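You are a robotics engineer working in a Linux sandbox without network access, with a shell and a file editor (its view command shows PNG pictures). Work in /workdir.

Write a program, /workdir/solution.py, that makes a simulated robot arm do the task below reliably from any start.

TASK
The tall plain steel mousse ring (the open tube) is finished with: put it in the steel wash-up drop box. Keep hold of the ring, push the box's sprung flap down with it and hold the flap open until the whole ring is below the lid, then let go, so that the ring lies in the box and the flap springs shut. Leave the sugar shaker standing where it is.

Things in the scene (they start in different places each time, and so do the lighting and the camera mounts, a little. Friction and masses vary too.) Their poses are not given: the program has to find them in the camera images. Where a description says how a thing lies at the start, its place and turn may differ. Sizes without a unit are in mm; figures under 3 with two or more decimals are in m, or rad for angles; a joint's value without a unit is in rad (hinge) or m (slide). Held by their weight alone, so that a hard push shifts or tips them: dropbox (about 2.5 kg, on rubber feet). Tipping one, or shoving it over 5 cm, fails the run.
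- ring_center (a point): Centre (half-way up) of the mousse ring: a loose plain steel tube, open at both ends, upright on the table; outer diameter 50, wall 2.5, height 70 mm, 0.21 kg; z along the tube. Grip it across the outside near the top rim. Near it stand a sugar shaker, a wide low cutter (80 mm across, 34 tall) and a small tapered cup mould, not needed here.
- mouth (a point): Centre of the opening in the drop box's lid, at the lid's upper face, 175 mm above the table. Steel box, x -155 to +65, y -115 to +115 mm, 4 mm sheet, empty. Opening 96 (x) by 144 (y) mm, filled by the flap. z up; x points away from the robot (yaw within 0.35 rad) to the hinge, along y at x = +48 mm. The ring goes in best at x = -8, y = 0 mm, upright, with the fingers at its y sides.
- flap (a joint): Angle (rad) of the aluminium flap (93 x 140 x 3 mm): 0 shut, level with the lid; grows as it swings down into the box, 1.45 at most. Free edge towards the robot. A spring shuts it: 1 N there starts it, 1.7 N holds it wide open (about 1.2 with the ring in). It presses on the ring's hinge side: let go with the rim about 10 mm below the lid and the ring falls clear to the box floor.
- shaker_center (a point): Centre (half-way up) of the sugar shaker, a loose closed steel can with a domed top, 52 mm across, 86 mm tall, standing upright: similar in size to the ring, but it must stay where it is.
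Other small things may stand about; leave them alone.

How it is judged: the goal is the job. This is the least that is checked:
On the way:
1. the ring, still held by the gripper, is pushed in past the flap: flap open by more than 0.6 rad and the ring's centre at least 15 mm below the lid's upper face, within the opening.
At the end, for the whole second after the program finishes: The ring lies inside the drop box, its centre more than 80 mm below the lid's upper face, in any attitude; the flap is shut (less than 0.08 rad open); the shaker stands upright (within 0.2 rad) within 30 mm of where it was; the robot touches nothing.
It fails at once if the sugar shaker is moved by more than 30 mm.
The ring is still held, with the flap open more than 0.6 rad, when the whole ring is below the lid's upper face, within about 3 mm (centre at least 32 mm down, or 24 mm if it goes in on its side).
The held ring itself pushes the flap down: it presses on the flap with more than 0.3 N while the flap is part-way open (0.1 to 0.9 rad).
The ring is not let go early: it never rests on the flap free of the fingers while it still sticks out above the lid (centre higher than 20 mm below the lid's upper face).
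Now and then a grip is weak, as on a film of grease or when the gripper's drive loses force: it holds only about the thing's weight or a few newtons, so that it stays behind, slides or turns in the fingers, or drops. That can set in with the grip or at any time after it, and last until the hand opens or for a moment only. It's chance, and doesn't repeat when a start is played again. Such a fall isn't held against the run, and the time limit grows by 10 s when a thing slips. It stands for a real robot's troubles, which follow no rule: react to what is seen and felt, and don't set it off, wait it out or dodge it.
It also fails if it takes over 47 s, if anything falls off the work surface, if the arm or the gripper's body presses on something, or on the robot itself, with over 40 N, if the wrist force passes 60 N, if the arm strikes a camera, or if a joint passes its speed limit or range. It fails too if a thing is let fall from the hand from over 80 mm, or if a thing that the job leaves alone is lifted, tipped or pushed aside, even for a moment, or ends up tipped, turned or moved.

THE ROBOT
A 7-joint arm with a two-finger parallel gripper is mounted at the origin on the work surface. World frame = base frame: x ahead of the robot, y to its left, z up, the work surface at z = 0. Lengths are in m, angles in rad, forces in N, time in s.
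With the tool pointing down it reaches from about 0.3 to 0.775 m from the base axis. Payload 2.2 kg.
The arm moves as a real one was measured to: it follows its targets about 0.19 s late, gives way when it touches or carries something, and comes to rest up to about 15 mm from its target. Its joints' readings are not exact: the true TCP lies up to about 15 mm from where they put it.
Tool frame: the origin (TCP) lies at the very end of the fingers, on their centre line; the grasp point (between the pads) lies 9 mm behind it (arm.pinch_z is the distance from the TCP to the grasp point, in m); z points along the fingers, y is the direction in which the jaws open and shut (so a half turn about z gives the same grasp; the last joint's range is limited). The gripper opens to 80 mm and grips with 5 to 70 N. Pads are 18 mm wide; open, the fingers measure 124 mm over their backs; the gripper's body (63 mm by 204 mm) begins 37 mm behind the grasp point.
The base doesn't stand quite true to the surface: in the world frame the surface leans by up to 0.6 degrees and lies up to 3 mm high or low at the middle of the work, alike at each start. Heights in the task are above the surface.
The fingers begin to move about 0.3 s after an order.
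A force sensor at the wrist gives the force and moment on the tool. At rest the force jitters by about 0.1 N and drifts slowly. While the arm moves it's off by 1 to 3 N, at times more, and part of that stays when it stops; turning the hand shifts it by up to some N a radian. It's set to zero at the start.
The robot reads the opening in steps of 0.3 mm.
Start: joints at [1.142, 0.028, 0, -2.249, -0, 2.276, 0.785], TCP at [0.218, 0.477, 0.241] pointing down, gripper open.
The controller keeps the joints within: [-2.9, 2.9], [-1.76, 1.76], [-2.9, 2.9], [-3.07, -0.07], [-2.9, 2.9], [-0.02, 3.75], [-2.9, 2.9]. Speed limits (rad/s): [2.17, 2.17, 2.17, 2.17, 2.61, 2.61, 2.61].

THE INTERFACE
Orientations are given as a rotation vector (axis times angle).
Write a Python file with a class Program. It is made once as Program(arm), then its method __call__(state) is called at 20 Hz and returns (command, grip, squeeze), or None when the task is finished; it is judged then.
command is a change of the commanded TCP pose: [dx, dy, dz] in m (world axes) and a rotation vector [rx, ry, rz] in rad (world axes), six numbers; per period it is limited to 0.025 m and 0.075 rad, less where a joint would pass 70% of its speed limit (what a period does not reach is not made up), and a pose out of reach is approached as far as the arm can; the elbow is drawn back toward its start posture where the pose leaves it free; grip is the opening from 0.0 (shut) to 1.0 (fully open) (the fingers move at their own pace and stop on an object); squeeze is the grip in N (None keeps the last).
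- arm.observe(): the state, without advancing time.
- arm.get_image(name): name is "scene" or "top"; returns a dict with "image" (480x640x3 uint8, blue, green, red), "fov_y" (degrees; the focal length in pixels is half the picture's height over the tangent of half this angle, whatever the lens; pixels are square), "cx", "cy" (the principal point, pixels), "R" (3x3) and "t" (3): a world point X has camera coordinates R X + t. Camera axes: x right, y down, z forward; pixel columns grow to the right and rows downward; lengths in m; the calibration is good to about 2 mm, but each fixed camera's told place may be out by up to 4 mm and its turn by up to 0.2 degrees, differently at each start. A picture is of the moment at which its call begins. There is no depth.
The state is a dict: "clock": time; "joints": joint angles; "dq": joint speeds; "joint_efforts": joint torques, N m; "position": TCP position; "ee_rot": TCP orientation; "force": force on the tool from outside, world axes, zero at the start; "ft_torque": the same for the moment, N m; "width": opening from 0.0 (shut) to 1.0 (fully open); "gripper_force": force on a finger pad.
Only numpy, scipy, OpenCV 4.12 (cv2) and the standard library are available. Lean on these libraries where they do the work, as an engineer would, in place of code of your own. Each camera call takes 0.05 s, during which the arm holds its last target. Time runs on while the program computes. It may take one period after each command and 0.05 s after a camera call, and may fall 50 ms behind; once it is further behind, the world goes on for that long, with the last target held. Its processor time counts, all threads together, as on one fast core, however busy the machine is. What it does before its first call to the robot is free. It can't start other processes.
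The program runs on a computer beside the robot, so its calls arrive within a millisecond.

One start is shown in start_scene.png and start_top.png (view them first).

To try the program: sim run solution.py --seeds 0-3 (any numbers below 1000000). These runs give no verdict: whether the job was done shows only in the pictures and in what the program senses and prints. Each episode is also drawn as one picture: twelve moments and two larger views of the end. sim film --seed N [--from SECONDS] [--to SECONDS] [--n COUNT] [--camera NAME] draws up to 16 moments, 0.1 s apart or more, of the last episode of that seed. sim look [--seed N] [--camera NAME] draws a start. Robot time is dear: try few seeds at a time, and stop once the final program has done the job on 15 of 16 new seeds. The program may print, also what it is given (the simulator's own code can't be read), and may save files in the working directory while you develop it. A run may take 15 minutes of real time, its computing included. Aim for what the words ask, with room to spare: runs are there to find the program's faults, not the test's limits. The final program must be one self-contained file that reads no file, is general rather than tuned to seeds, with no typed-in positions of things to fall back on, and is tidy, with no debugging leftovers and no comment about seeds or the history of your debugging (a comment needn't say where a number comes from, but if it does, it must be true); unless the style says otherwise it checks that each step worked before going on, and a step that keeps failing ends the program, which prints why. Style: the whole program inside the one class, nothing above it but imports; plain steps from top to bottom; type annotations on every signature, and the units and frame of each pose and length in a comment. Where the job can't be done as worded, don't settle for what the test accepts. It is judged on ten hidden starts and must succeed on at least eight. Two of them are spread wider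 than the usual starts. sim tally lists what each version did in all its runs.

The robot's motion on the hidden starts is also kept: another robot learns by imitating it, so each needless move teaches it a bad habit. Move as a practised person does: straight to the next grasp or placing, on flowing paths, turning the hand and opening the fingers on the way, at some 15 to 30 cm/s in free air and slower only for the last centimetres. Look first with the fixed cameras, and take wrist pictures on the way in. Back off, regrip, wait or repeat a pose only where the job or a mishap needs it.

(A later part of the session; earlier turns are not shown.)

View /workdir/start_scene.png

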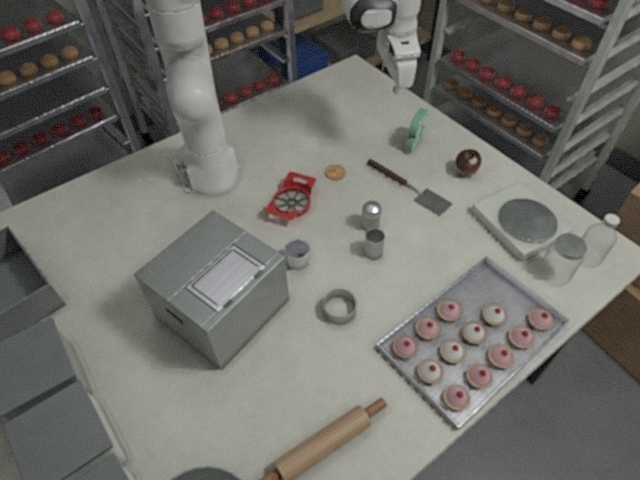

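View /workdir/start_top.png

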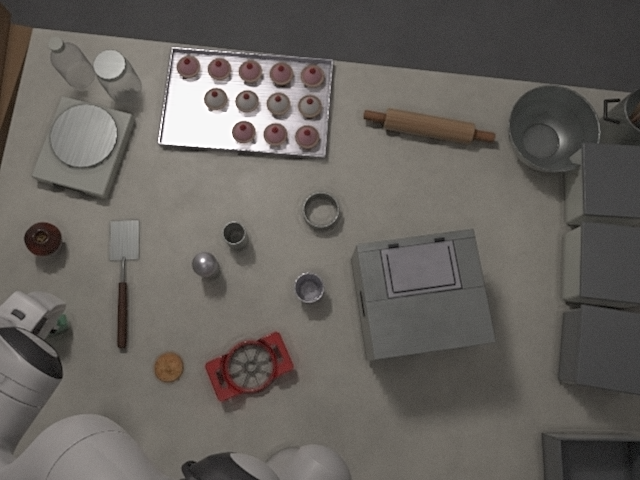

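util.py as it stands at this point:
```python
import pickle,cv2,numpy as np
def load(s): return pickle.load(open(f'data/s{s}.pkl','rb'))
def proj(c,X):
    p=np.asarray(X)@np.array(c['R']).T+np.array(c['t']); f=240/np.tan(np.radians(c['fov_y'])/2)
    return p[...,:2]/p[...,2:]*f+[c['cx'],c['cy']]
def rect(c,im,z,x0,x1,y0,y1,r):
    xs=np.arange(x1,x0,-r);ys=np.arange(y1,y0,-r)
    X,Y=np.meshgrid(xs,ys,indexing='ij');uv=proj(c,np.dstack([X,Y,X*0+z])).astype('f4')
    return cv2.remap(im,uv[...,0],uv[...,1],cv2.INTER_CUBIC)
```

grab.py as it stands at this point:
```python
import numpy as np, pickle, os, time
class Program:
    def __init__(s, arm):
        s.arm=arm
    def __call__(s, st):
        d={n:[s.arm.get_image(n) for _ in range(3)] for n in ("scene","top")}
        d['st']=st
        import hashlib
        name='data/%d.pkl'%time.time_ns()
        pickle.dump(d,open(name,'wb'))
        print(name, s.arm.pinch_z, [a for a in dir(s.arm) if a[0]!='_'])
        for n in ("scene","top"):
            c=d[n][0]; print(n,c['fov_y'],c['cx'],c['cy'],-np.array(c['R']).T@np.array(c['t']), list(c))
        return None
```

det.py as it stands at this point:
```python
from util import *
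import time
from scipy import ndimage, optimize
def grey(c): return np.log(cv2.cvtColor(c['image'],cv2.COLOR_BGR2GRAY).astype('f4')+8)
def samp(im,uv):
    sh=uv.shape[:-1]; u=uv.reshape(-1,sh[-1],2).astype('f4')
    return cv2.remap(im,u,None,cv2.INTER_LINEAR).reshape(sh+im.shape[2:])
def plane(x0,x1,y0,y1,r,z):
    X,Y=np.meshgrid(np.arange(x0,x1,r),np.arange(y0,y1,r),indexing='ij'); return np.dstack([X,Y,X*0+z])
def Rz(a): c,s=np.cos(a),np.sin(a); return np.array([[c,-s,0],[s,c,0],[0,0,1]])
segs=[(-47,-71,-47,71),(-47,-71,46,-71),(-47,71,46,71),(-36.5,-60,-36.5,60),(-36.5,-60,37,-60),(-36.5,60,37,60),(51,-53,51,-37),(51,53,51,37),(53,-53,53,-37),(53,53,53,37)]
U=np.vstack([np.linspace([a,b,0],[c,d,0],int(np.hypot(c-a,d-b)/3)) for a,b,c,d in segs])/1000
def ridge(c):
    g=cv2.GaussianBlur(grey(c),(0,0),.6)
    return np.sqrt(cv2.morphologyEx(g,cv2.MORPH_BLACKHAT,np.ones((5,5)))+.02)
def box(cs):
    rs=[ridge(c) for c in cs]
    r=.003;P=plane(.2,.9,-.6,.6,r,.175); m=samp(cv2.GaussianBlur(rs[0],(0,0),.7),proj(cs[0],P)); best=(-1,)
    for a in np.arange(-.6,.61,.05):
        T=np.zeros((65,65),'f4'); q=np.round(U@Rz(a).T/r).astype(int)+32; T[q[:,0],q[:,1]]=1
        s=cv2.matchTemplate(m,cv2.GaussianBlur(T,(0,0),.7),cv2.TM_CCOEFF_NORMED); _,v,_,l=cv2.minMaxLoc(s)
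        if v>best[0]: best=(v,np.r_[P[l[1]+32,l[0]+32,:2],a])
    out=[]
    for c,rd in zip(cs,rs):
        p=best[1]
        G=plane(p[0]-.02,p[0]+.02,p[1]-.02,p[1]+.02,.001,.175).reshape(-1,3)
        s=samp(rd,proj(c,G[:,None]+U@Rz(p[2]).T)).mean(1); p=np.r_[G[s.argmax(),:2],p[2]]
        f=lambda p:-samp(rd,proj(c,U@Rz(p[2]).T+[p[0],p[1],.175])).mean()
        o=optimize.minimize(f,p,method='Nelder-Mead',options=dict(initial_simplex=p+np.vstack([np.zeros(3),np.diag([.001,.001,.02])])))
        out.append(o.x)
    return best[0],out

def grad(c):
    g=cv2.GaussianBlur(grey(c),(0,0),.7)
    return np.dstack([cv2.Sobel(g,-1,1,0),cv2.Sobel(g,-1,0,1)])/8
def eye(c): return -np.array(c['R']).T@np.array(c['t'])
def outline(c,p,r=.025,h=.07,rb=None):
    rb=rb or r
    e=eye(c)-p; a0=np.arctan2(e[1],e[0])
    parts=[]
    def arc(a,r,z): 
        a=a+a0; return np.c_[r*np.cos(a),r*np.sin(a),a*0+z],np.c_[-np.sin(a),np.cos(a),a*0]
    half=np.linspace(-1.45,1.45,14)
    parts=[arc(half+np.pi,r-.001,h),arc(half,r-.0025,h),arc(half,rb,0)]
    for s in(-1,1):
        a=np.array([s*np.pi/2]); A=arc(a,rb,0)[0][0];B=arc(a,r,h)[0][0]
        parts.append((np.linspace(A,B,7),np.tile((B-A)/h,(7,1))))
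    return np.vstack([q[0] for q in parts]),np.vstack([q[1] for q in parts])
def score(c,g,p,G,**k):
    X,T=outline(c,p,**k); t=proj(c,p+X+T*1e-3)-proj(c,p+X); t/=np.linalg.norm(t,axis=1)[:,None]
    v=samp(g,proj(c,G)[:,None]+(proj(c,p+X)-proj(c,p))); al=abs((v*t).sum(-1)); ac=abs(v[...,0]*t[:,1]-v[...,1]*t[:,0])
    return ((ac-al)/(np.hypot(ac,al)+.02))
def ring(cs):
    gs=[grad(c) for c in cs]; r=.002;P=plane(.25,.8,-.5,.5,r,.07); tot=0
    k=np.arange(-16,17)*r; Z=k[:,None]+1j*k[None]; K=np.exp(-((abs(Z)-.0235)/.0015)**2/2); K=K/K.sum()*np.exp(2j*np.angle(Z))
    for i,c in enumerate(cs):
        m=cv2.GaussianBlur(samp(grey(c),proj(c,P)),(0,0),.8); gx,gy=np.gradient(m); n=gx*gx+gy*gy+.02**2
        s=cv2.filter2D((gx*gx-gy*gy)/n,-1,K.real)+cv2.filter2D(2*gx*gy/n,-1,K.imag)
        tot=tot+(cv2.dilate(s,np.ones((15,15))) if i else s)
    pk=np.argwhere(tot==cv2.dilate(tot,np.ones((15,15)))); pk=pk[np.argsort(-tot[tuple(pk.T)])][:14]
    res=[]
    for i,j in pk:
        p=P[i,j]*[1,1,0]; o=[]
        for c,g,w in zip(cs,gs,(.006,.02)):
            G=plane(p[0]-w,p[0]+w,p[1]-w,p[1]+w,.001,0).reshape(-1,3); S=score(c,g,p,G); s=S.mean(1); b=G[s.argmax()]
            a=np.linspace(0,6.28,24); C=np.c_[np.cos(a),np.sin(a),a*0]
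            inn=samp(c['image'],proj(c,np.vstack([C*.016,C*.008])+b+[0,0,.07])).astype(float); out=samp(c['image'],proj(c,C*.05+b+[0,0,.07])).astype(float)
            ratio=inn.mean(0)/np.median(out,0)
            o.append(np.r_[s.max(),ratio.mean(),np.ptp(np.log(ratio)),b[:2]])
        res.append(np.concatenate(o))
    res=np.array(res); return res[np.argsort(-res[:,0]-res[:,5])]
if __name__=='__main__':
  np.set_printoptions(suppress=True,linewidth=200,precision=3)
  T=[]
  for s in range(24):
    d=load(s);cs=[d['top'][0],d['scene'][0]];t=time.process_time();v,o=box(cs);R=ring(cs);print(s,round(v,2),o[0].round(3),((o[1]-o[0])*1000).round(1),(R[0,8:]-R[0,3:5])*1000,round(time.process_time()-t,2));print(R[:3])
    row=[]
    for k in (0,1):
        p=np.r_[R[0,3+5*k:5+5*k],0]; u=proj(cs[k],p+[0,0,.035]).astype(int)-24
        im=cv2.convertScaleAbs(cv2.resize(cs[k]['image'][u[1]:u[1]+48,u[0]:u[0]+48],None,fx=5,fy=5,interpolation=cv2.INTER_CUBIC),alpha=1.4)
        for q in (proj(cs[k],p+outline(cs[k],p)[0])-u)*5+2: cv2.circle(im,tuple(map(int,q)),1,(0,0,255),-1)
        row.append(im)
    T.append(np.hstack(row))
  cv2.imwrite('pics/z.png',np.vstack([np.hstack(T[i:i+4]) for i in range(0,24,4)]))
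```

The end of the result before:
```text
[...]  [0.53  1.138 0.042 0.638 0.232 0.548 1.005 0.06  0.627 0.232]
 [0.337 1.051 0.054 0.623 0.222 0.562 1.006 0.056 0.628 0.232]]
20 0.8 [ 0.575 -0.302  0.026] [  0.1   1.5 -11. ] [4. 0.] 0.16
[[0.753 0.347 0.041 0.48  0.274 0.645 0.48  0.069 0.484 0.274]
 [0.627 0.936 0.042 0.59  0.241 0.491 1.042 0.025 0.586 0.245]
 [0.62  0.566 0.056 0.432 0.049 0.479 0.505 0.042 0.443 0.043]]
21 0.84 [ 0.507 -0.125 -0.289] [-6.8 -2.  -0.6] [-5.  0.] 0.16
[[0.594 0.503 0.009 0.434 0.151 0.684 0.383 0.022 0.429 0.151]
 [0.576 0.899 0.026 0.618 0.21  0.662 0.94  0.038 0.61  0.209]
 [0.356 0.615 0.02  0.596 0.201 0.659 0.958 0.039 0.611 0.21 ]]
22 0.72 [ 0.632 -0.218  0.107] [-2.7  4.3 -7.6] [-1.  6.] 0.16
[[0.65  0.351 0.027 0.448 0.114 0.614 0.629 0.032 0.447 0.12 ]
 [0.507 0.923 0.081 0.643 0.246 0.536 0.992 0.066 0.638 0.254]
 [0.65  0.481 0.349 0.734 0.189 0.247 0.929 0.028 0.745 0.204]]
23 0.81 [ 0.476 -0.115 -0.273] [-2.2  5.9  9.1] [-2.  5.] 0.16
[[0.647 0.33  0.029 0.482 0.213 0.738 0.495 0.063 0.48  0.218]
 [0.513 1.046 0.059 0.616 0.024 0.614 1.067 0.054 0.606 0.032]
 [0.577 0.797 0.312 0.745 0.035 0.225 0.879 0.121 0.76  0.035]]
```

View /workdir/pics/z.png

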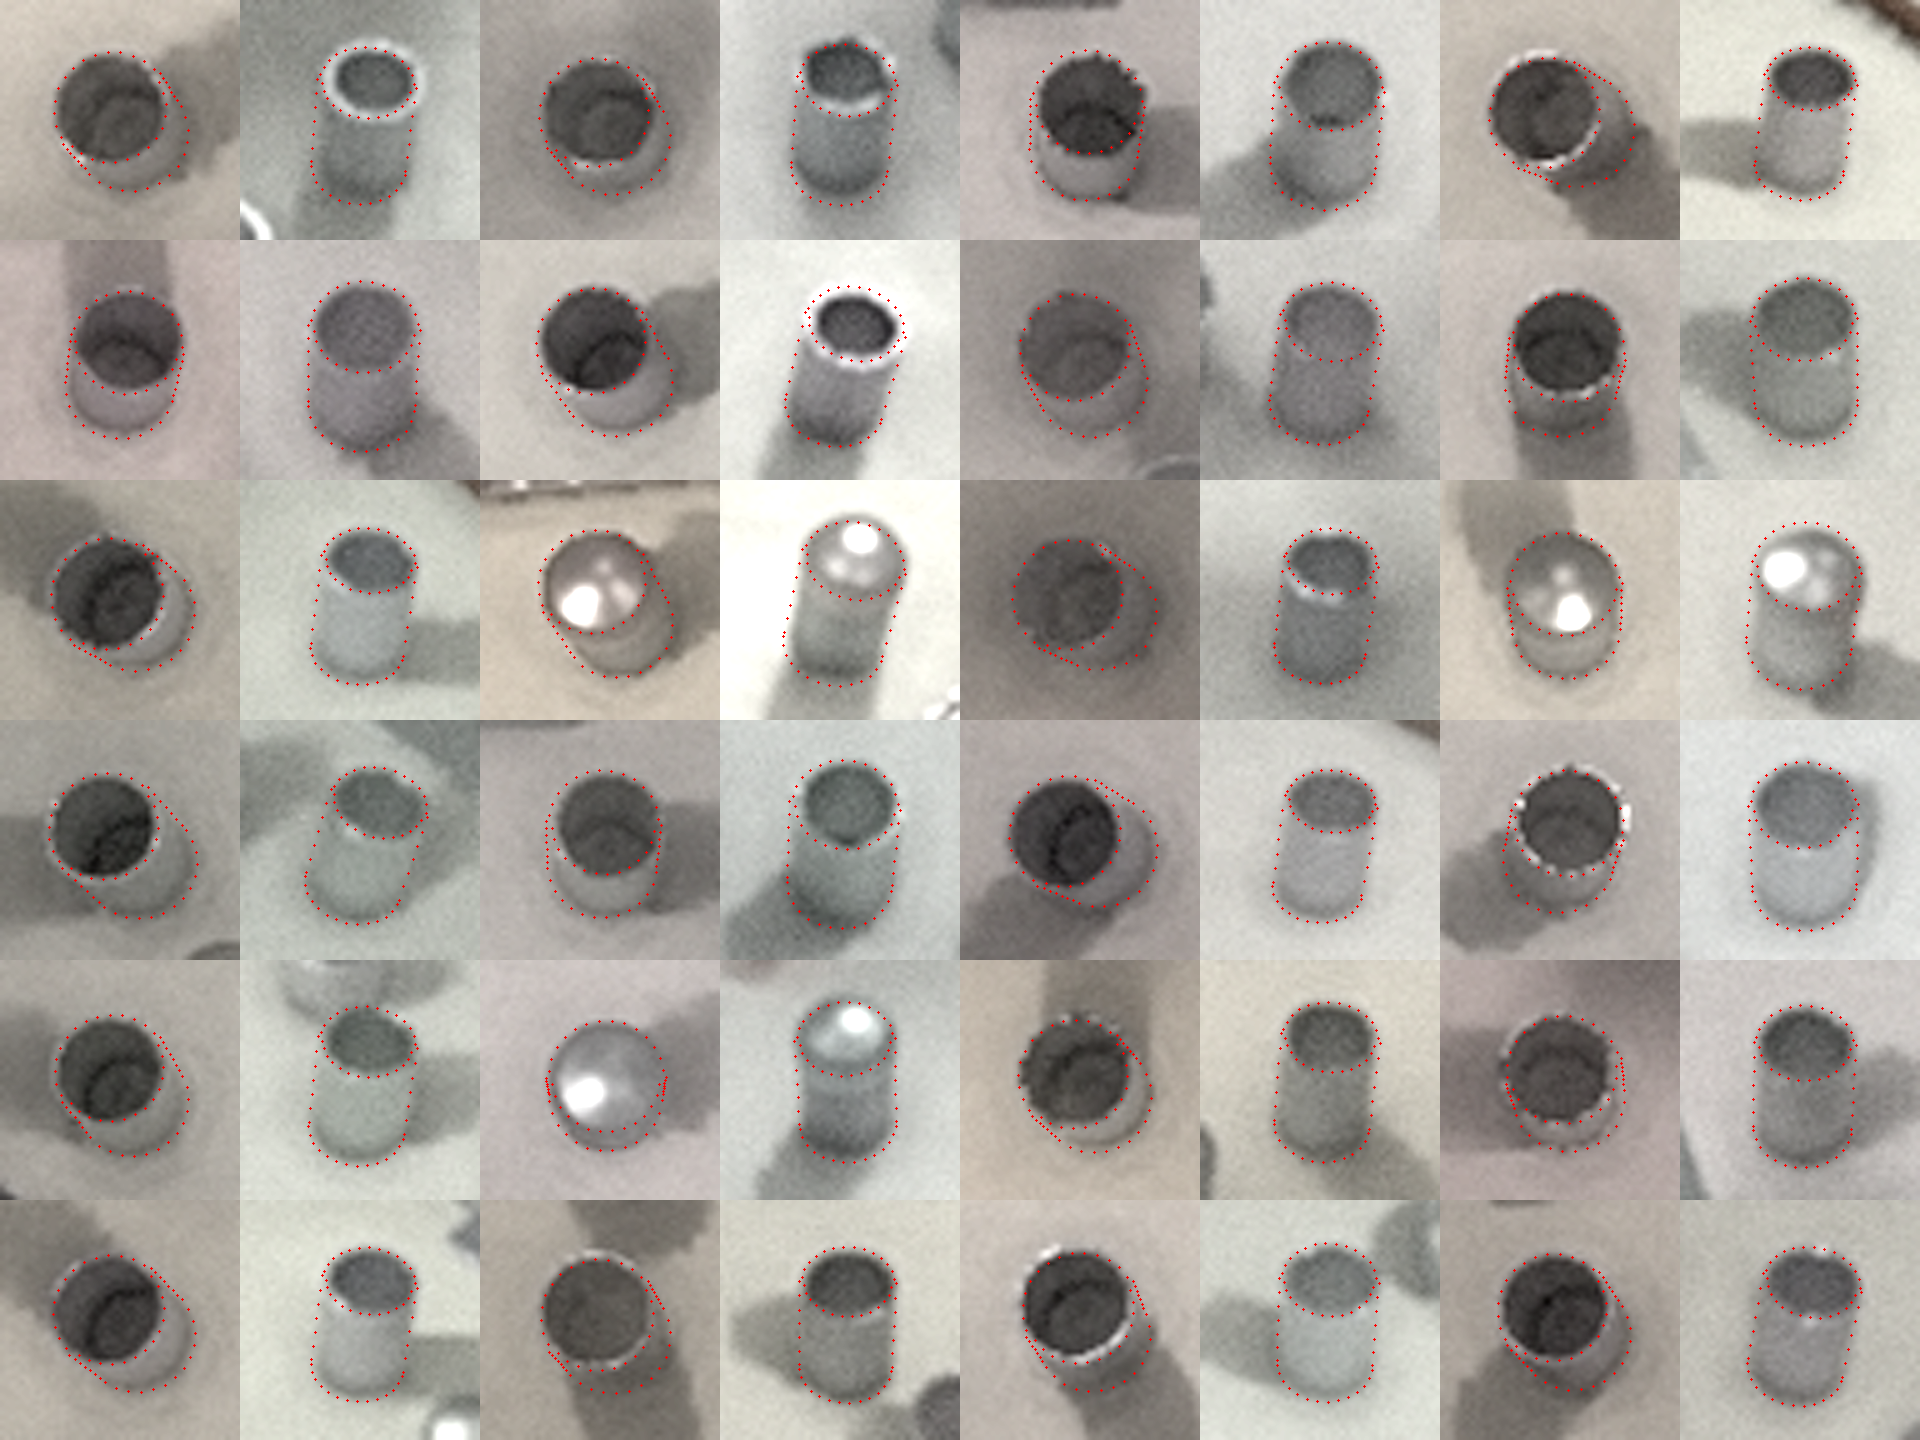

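```bash
cd /workdir; cat > probe.py <<'E'
import numpy as np, pickle, time
from scipy.spatial.transform import Rotation as Rot
class Program:
    def __init__(s, arm):
        s.arm=arm; s.g=s.run(); s.log=[]; s.pics=[]
    def __call__(s, st):
        s.st=st; return next(s.g,None)
    def go(s,p,yaw,T,hold):
        p0=s.p.copy();y0=s.y;n=int(T*20)
        for i in range(n+hold):
            u=min(1,(i+1)/n);u=u*u*(3-2*u);q=p0+(np.array(p)-p0)*u;y=y0+(yaw-y0)*u
            c=np.r_[q-s.p,0,0,y-s.y];s.p=q;s.y=y;s.log.append((q,y,s.st)); yield c,1.,None
        s.snap()
    def snap(s): s.pics.append((s.arm.observe(),s.arm.get_image('top'),s.arm.get_image('scene')))
    def run(s):
        s.p=np.array(s.st['position']);R=Rot.from_rotvec(s.st['ee_rot']).as_matrix();s.y=np.arctan2(R[1,0],R[0,0]);print(R.round(3),s.p)
        s.snap()
        yield from s.go([.42,.25,.13],0,1.8,20)
        yield from s.go([.6,.1,.13],-.8,1.3,20)
        yield from s.go([.55,.1,.28],0,1.,0)
        yield from s.go([.55,-.25,.25],0,1.7,20)
        name='data/%d.pkl'%time.time_ns();pickle.dump((s.log,s.pics),open(name,'wb'));print(name)
E
cat > ren.py <<'E'
import re,os,sys
t=sys.stdin.read();print(t)
for b in re.split(r'(?m)^(?=seed \d+:)',t):
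    m=re.search(r'seed (\d+):.*?(data/\d+.pkl)',b,re.S)
    if m: os.rename(m[2],f'data/{sys.argv[1]}{m[1]}.pkl')
E
sim run probe.py --seeds 0-2 | python3 ren.py p; python3 - <<'E'
from util import *
from scipy.spatial.transform import Rotation as Rot
np.set_printoptions(suppress=True,linewidth=200,precision=2)
rows=[]
for s in range(3):
    log,pics=pickle.load(open(f'data/p{s}.pkl','rb'))
    for q,y,st in log[::(4 if s==0 else 14)]:
        R=Rot.from_rotvec(st['ee_rot']).as_matrix()
        print(round(st['clock'],2),q,(st['position']-q)*1000,R[:2,2]*1000,round(np.arctan2(R[1,0],R[0,0])-y,3),np.array(st['force']),np.array(st['ft_torque']))
    for k in (1,2):
      row=[]
      for P in pics:
        st=P[0];c=P[k];R=Rot.from_rotvec(st['ee_rot']).as_matrix();p=np.array(st['position'])
        u=proj(c,p+[0,0,.05]).astype(int)-80
        im=cv2.warpAffine(c['image'],np.array([[3,0,-3*u[0]],[0,3,-3*u[1]]],float),(480,480),flags=cv2.INTER_CUBIC); im=cv2.convertScaleAbs(im,alpha=1.3)
        X=np.array([[x,y,0] for x in(-.009,.009) for y in(-.04,.04)]+[[x,y,-.046] for x in(-.0315,.0315) for y in(-.102,.102)])
        for q in (proj(c,X@R.T+p)-u)*3: cv2.circle(im,tuple(map(int,q)),2,(0,0,255),-1)
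        row.append(im)
      if k==2 or s==0: rows.append(np.hstack(row))
cv2.imwrite('pics/z.png',np.vstack(rows))
E
```

View /workdir/pics/z.png

```text
seed 0: ran (10.6 s)
  peaks (forces smoothed over 0.04 s; joint_speed as a share of its limit): {'wrist_N': 1.16, 'joint_speed': 0.4}
  printed:
    [[ 0.417  0.909  0.001]
     [ 0.909 -0.417  0.002]
     [ 0.002  0.    -1.   ]] [0.21903475 0.47753882 0.24197251]
    data/1799188681411600417.pkl
seed 1: ran (10.6 s)
  peaks (forces smoothed over 0.04 s; joint_speed as a share of its limit): {'wrist_N': 1.16, 'joint_speed': 0.4}
  printed:
    [[ 0.417  0.909  0.001]
     [ 0.909 -0.417  0.002]
     [ 0.002  0.    -1.   ]] [0.21903557 0.47753886 0.24196974]
    data/1799188682570660608.pkl
seed 2: ran (10.6 s)
  peaks (forces smoothed over 0.04 s; joint_speed as a share of its limit): {'wrist_N': 1.16, 'joint_speed': 0.4}
  printed:
    [[ 0.417  0.909  0.001]
     [ 0.909 -0.417  0.002]
     [ 0.002  0.    -1.   ]] [0.21903305 0.47754242 0.24197155]
    data/1799188683568650628.pkl
seed 0 drawn, picture: /workdir/pics/film_31_0.png
seed 1 drawn, picture: /workdir/pics/film_31_1.png
seed 2 drawn, picture: /workdir/pics/film_31_2.png
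3 run

0.0 [0.22 0.48 0.24] [-0.46  0.52  0.25] [0.73 1.51] 0.003 [0. 0. 0.] [-0. -0. -0.]
0.3 [0.23 0.47 0.24] [-10.    11.7    5.88] [0.76 1.5 ] 0.059 [-0.58  0.04  0.07] [0.   0.04 0.01]
0.5 [0.25 0.44 0.22] [-22.13  27.91  14.33] [-2.05 -5.18] 0.141 [-0.62  0.53  0.52] [0.06 0.06 0.01]
0.7 [0.28 0.41 0.21] [-28.74  39.38  18.05] [ -5.61 -12.45] 0.198 [-0.91  0.4   0.17] [0.06 0.02 0.01]
0.9 [0.31 0.37 0.19] [-31.51  45.01  19.01] [ -6.97 -14.3 ] 0.23 [-0.22 -0.16 -0.29] [ 0.06 -0.02 -0.  ]
1.1 [0.34 0.34 0.17] [-32.54  44.35  20.74] [ -6.65 -13.3 ] 0.241 [ 0.61 -0.03 -0.42] [ 0.04 -0.04 -0.  ]
1.3 [0.38 0.3  0.15] [-31.64  38.33  23.02] [ -3.63 -11.1 ] 0.231 [-0.19 -0.66 -0.17] [ 0.   -0.04 -0.  ]
1.5 [0.4  0.27 0.14] [-27.01  29.22  21.25] [ -1.05 -12.21] 0.199 [ 1.14 -0.02 -0.24] [-0.   -0.06 -0.01]
1.7 [0.42 0.25 0.13] [-19.    16.99  15.2 ] [ -2.62 -11.95] 0.143 [ 1.17 -1.09 -0.28] [-0.02 -0.07 -0.02]
1.9 [0.42 0.25 0.13] [-8.76  0.44  5.94] [ -5.08 -12.32] 0.066 [ 1.53 -1.32 -0.42] [-0.04 -0.08 -0.03]
2.1 [0.42 0.25 0.13] [-2.9  -7.3   1.74] [ -6.41 -14.53] 0.028 [ 1.01 -1.21 -0.32] [-0.03 -0.06 -0.01]
2.3 [0.42 0.25 0.13] [-2.66 -5.86  1.92] [ -6.17 -12.91] 0.021 [ 0.61 -0.46 -0.14] [ 0.02 -0.04 -0.01]
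2.5 [0.42 0.25 0.13] [-3.15 -4.73  1.88] [ -7.12 -11.18] 0.019 [ 0.73 -0.85 -0.13] [ 0.01 -0.04 -0.02]
2.7 [0.42 0.25 0.13] [-3.13 -4.76  1.74] [-8.28 -9.71] 0.018 [ 0.99 -0.71 -0.37] [-0.   -0.05 -0.01]
2.9 [0.42 0.25 0.13] [-3.94 -3.98  1.66] [-9.27 -8.26] 0.02 [ 1.12 -1.04 -0.2 ] [-0.   -0.05 -0.01]
3.2 [0.44 0.24 0.13] [-19.96   9.44   1.76] [-9.78 -6.61] 0.087 [ 0.43 -0.77 -0.24] [ 0.03 -0.01 -0.  ]
3.4 [0.47 0.21 0.13] [-40.93  27.02   3.2 ] [-3.79 -4.29] 0.174 [-0.21 -0.54  0.22] [0.06 0.04 0.  ]
3.6 [0.51 0.17 0.13] [-51.13  35.21   4.7 ] [10.55 -1.41] 0.227 [-0.02 -0.74 -1.  ] [ 0.    0.01 -0.01]
3.8 [0.55 0.14 0.13] [-51.76  33.93   5.23] [21.83 -0.04] 0.235 [ 1.26 -1.77  0.38] [-0.04 -0.01 -0.02]
4.0 [0.58 0.11 0.13] [-44.68  26.13   5.84] [21.9  -2.82] 0.202 [ 0.32 -1.22 -0.26] [-0.06 -0.04 -0.03]
4.2 [0.6  0.1  0.13] [-27.66  11.79   5.48] [20.6  -5.93] 0.128 [ 1.77 -2.68  0.63] [-0.08 -0.07 -0.02]
4.4 [0.6  0.1  0.13] [-7.31 -4.12  3.32] [ 19.39 -10.91] 0.045 [ 0.91 -2.23  0.04] [-0.11 -0.1  -0.03]
4.6 [0.6  0.1  0.13] [-1.71 -5.49  0.76] [ 18.43 -10.88] 0.023 [ 1.12 -1.84 -0.1 ] [-0.06 -0.04 -0.02]
4.8 [0.6  0.1  0.13] [-1.78 -1.92  0.05] [17.02 -4.44] 0.017 [ 0.75 -1.8  -0.29] [-0.04 -0.02 -0.02]
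5.0 [0.6  0.1  0.13] [-1.63 -1.08 -0.31] [15.8   1.88] 0.014 [ 0.67 -1.93 -0.08] [-0.07 -0.03 -0.02]
5.2 [0.6  0.1  0.13] [-1.47 -0.83 -0.67] [14.63  6.83] 0.011 [ 0.51 -2.11 -0.29] [-0.08 -0.02 -0.03]
5.5 [0.6  0.1  0.14] [  1.74  -0.65 -10.17] [13.64  7.99] -0.038 [ 0.5  -2.14 -0.36] [-0.08 -0.03 -0.02]
5.7 [0.59 0.1  0.17] [ 13.01   0.16 -41.17] [13.04  1.85] -0.187 [ 0.92 -2.1  -0.85] [-0.08 -0.05 -0.05]
5.9 [0.57 0.1  0.22] [ 24.65   2.7  -62.11] [ 6.9  -0.59] -0.279 [ 0.91 -2.71 -0.4 ] [-0.05 -0.05 -0.03]
6.1 [0.56 0.1  0.26] [ 30.35   3.67 -55.86] [5.4 3.8] -0.28 [ 1.63 -0.77  0.39] [-0.05 -0.07 -0.01]
6.3 [0.55 0.1  0.28] [ 23.71   3.49 -31.05] [7.6  8.85] -0.186 [ 0.08 -1.96  0.72] [-0.05 -0.02 -0.  ]
6.6 [0.55 0.09 0.28] [ 9.47 10.89  2.37] [15.86 12.93] -0.032 [ 0.63 -1.08  0.71] [-0.04  0.    0.  ]
6.8 [0.55 0.06 0.28] [ 6.81 36.25  2.04] [9.11 9.9 ] -0.016 [ 0.47 -0.11 -0.03] [ 0.04  0.01 -0.01]
7.0 [0.55 0.01 0.27] [ 7.02 58.24  1.69] [-0.02  6.52] -0.012 [0.95 0.26 0.04] [ 0.05 -0.03 -0.01]
7.2 [ 0.55 -0.04  0.27] [ 7.16 67.52  2.85] [-8.37  3.47] -0.014 [ 0.82 -0.3   0.01] [ 0.01 -0.06 -0.02]
7.4 [ 0.55 -0.11  0.26] [ 4.17 69.16  5.53] [-13.58   1.26] -0.015 [ 0.99 -0.57  0.65] [-0.03 -0.07 -0.01]
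7.6 [ 0.55 -0.16  0.26] [-1.99 65.18  8.91] [-9.71 -2.11] -0.014 [ 1.12 -0.87 -0.24] [-0.06 -0.05 -0.02]
7.8 [ 0.55 -0.21  0.25] [-8.76 54.88  7.99] [-10.12  -9.22] -0.01 [ 1.01 -0.74  0.01] [-0.07 -0.01 -0.01]
8.0 [ 0.55 -0.24  0.25] [-10.07  37.3    6.56] [ -9.23 -12.55] -0.009 [ 0.33 -1.5   0.  ] [-0.08 -0.03 -0.01]
8.2 [ 0.55 -0.25  0.25] [-8.66 11.57  3.26] [ -6.64 -14.96] -0.008 [ 0.57 -1.42  0.07] [-0.09 -0.02 -0.01]
8.4 [ 0.55 -0.25  0.25] [-6.71 -1.76  0.57] [ -6.57 -17.71] -0.008 [ 0.81 -1.69  0.01] [-0.07 -0.02 -0.01]
8.6 [ 0.55 -0.25  0.25] [-4.19  0.2   0.24] [ -4.85 -15.75] -0.003 [ 1.03 -0.92 -0.1 ] [-0.01 -0.03 -0.01]
8.8 [ 0.55 -0.25  0.25] [-3.28  1.35  0.32] [ -3.11 -12.98] -0.001 [ 1.03 -0.92  0.01] [-0.02 -0.01 -0.02]
9.0 [ 0.55 -0.25  0.25] [-3.25  1.16  0.16] [ -2.01 -10.17] -0.002 [ 0.83 -1.02 -0.03] [-0.03 -0.01 -0.01]
0.0 [0.22 0.48 0.24] [-0.46  0.52  0.25] [0.73 1.52] 0.003 [0. 0. 0.] [ 0.   -0.01  0.  ]
0.8 [0.29 0.39 0.2 ] [-30.41  42.98  18.59] [ -6.41 -13.69] 0.217 [-0.46 -0.01  0.19] [ 0.06 -0.    0.  ]
1.5 [0.4  0.27 0.14] [-27.    29.23  21.26] [ -1.04 -12.19] 0.199 [-0.54 -0.45 -0.24] [ 0.   -0.02 -0.  ]
2.2 [0.42 0.25 0.13] [-2.42 -7.    1.74] [ -6.23 -14.03] 0.023 [-0.69 -0.05 -0.33] [ 0.04 -0.02 -0.  ]
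2.9 [0.42 0.25 0.13] [-3.93 -3.98  1.66] [-9.27 -8.25] 0.02 [-1.07  0.25 -0.26] [ 0.03 -0.02  0.  ]
3.7 [0.53 0.16 0.13] [-52.13  35.59   5.08] [18.89  0.49] 0.236 [-1.4  -0.02 -0.78] [0.04 0.02 0.  ]
4.4 [0.6  0.1  0.13] [-7.3  -4.12  3.33] [ 19.39 -10.91] 0.045 [-0.78  0.08  0.6 ] [-0.04 -0.05 -0.02]
5.1 [0.6  0.1  0.13] [-1.54 -0.96 -0.5 ] [15.16  4.9 ] 0.012 [-1.31  0.75 -0.08] [-0.    0.   -0.01]
5.9 [0.57 0.1  0.22] [ 24.64   2.71 -62.11] [ 6.89 -0.59] -0.279 [-1.69  1.01 -1.22] [ 0.02 -0.01 -0.03]
6.7 [0.55 0.08 0.28] [ 7.89 22.63  2.81] [13.83 11.81] -0.021 [-1.39  0.04  0.5 ] [0.02 0.03 0.01]
7.4 [ 0.55 -0.11  0.26] [ 4.18 69.15  5.53] [-13.57   1.26] -0.015 [-0.78 -0.36 -0.12] [ 0.   -0.03 -0.01]
8.1 [ 0.55 -0.25  0.25] [-9.49 25.21  5.13] [ -7.72 -13.63] -0.008 [-1.4  -0.47  0.39] [-0.05  0.01 -0.01]
8.8 [ 0.55 -0.25  0.25] [-3.28  1.35  0.32] [ -3.11 -12.98] -0.001 [-1.13  0.15 -0.14] [0.02 0.01 0.01]
0.0 [0.22 0.48 0.24] [-0.46  0.52  0.25] [0.73 1.52] 0.003 [0. 0. 0.] [ 0.  0. -0.]
0.8 [0.29 0.39 0.2 ] [-30.4   42.98  18.59] [ -6.41 -13.69] 0.217 [-0.52  0.24  1.08] [0.07 0.   0.  ]
1.5 [0.4  0.27 0.14] [-27.01  29.22  21.26] [ -1.04 -12.2 ] 0.199 [ 0.52 -1.05 -0.73] [ 0.01 -0.03 -0.01]
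2.2 [0.42 0.25 0.13] [-2.42 -7.01  1.74] [ -6.22 -14.02] 0.023 [-0.42 -0.41 -0.01] [ 0.04 -0.03 -0.01]
2.9 [0.42 0.25 0.13] [-3.94 -3.99  1.65] [-9.28 -8.26] 0.02 [-0.42 -0.35 -0.14] [ 0.03 -0.03  0.  ]
3.7 [0.53 0.16 0.13] [-52.13  35.58   5.08] [18.89  0.5 ] 0.236 [-0.48 -0.75  0.44] [0.03 0.01 0.01]
4.4 [0.6  0.1  0.13] [-7.3  -4.12  3.32] [ 19.39 -10.91] 0.045 [-0.01 -0.66 -0.08] [-0.04 -0.07 -0.01]
5.1 [0.6  0.1  0.13] [-1.54 -0.95 -0.49] [15.17  4.92] 0.012 [-0.16 -0.35 -0.1 ] [ 0.   -0.01  0.01]
5.9 [0.57 0.1  0.22] [ 24.65   2.7  -62.12] [ 6.89 -0.59] -0.279 [-0.11 -0.72 -0.92] [ 0.   -0.03 -0.02]
6.7 [0.55 0.08 0.28] [ 7.89 22.63  2.81] [13.84 11.82] -0.021 [-0.03  0.26 -0.06] [0.03 0.02 0.  ]
7.4 [ 0.55 -0.11  0.26] [ 4.17 69.15  5.53] [-13.58   1.26] -0.015 [-0.4  -0.17 -0.27] [-0.01 -0.03  0.  ]
8.1 [ 0.55 -0.25  0.25] [-9.49 25.21  5.12] [ -7.71 -13.63] -0.008 [ 0.23 -1.21  1.12] [-0.06  0.01 -0.01]
8.8 [ 0.55 -0.25  0.25] [-3.28  1.35  0.32] [ -3.1  -12.99] -0.001 [-0.3  -0.44 -0.12] [ 0.02  0.01 -0.  ]
```

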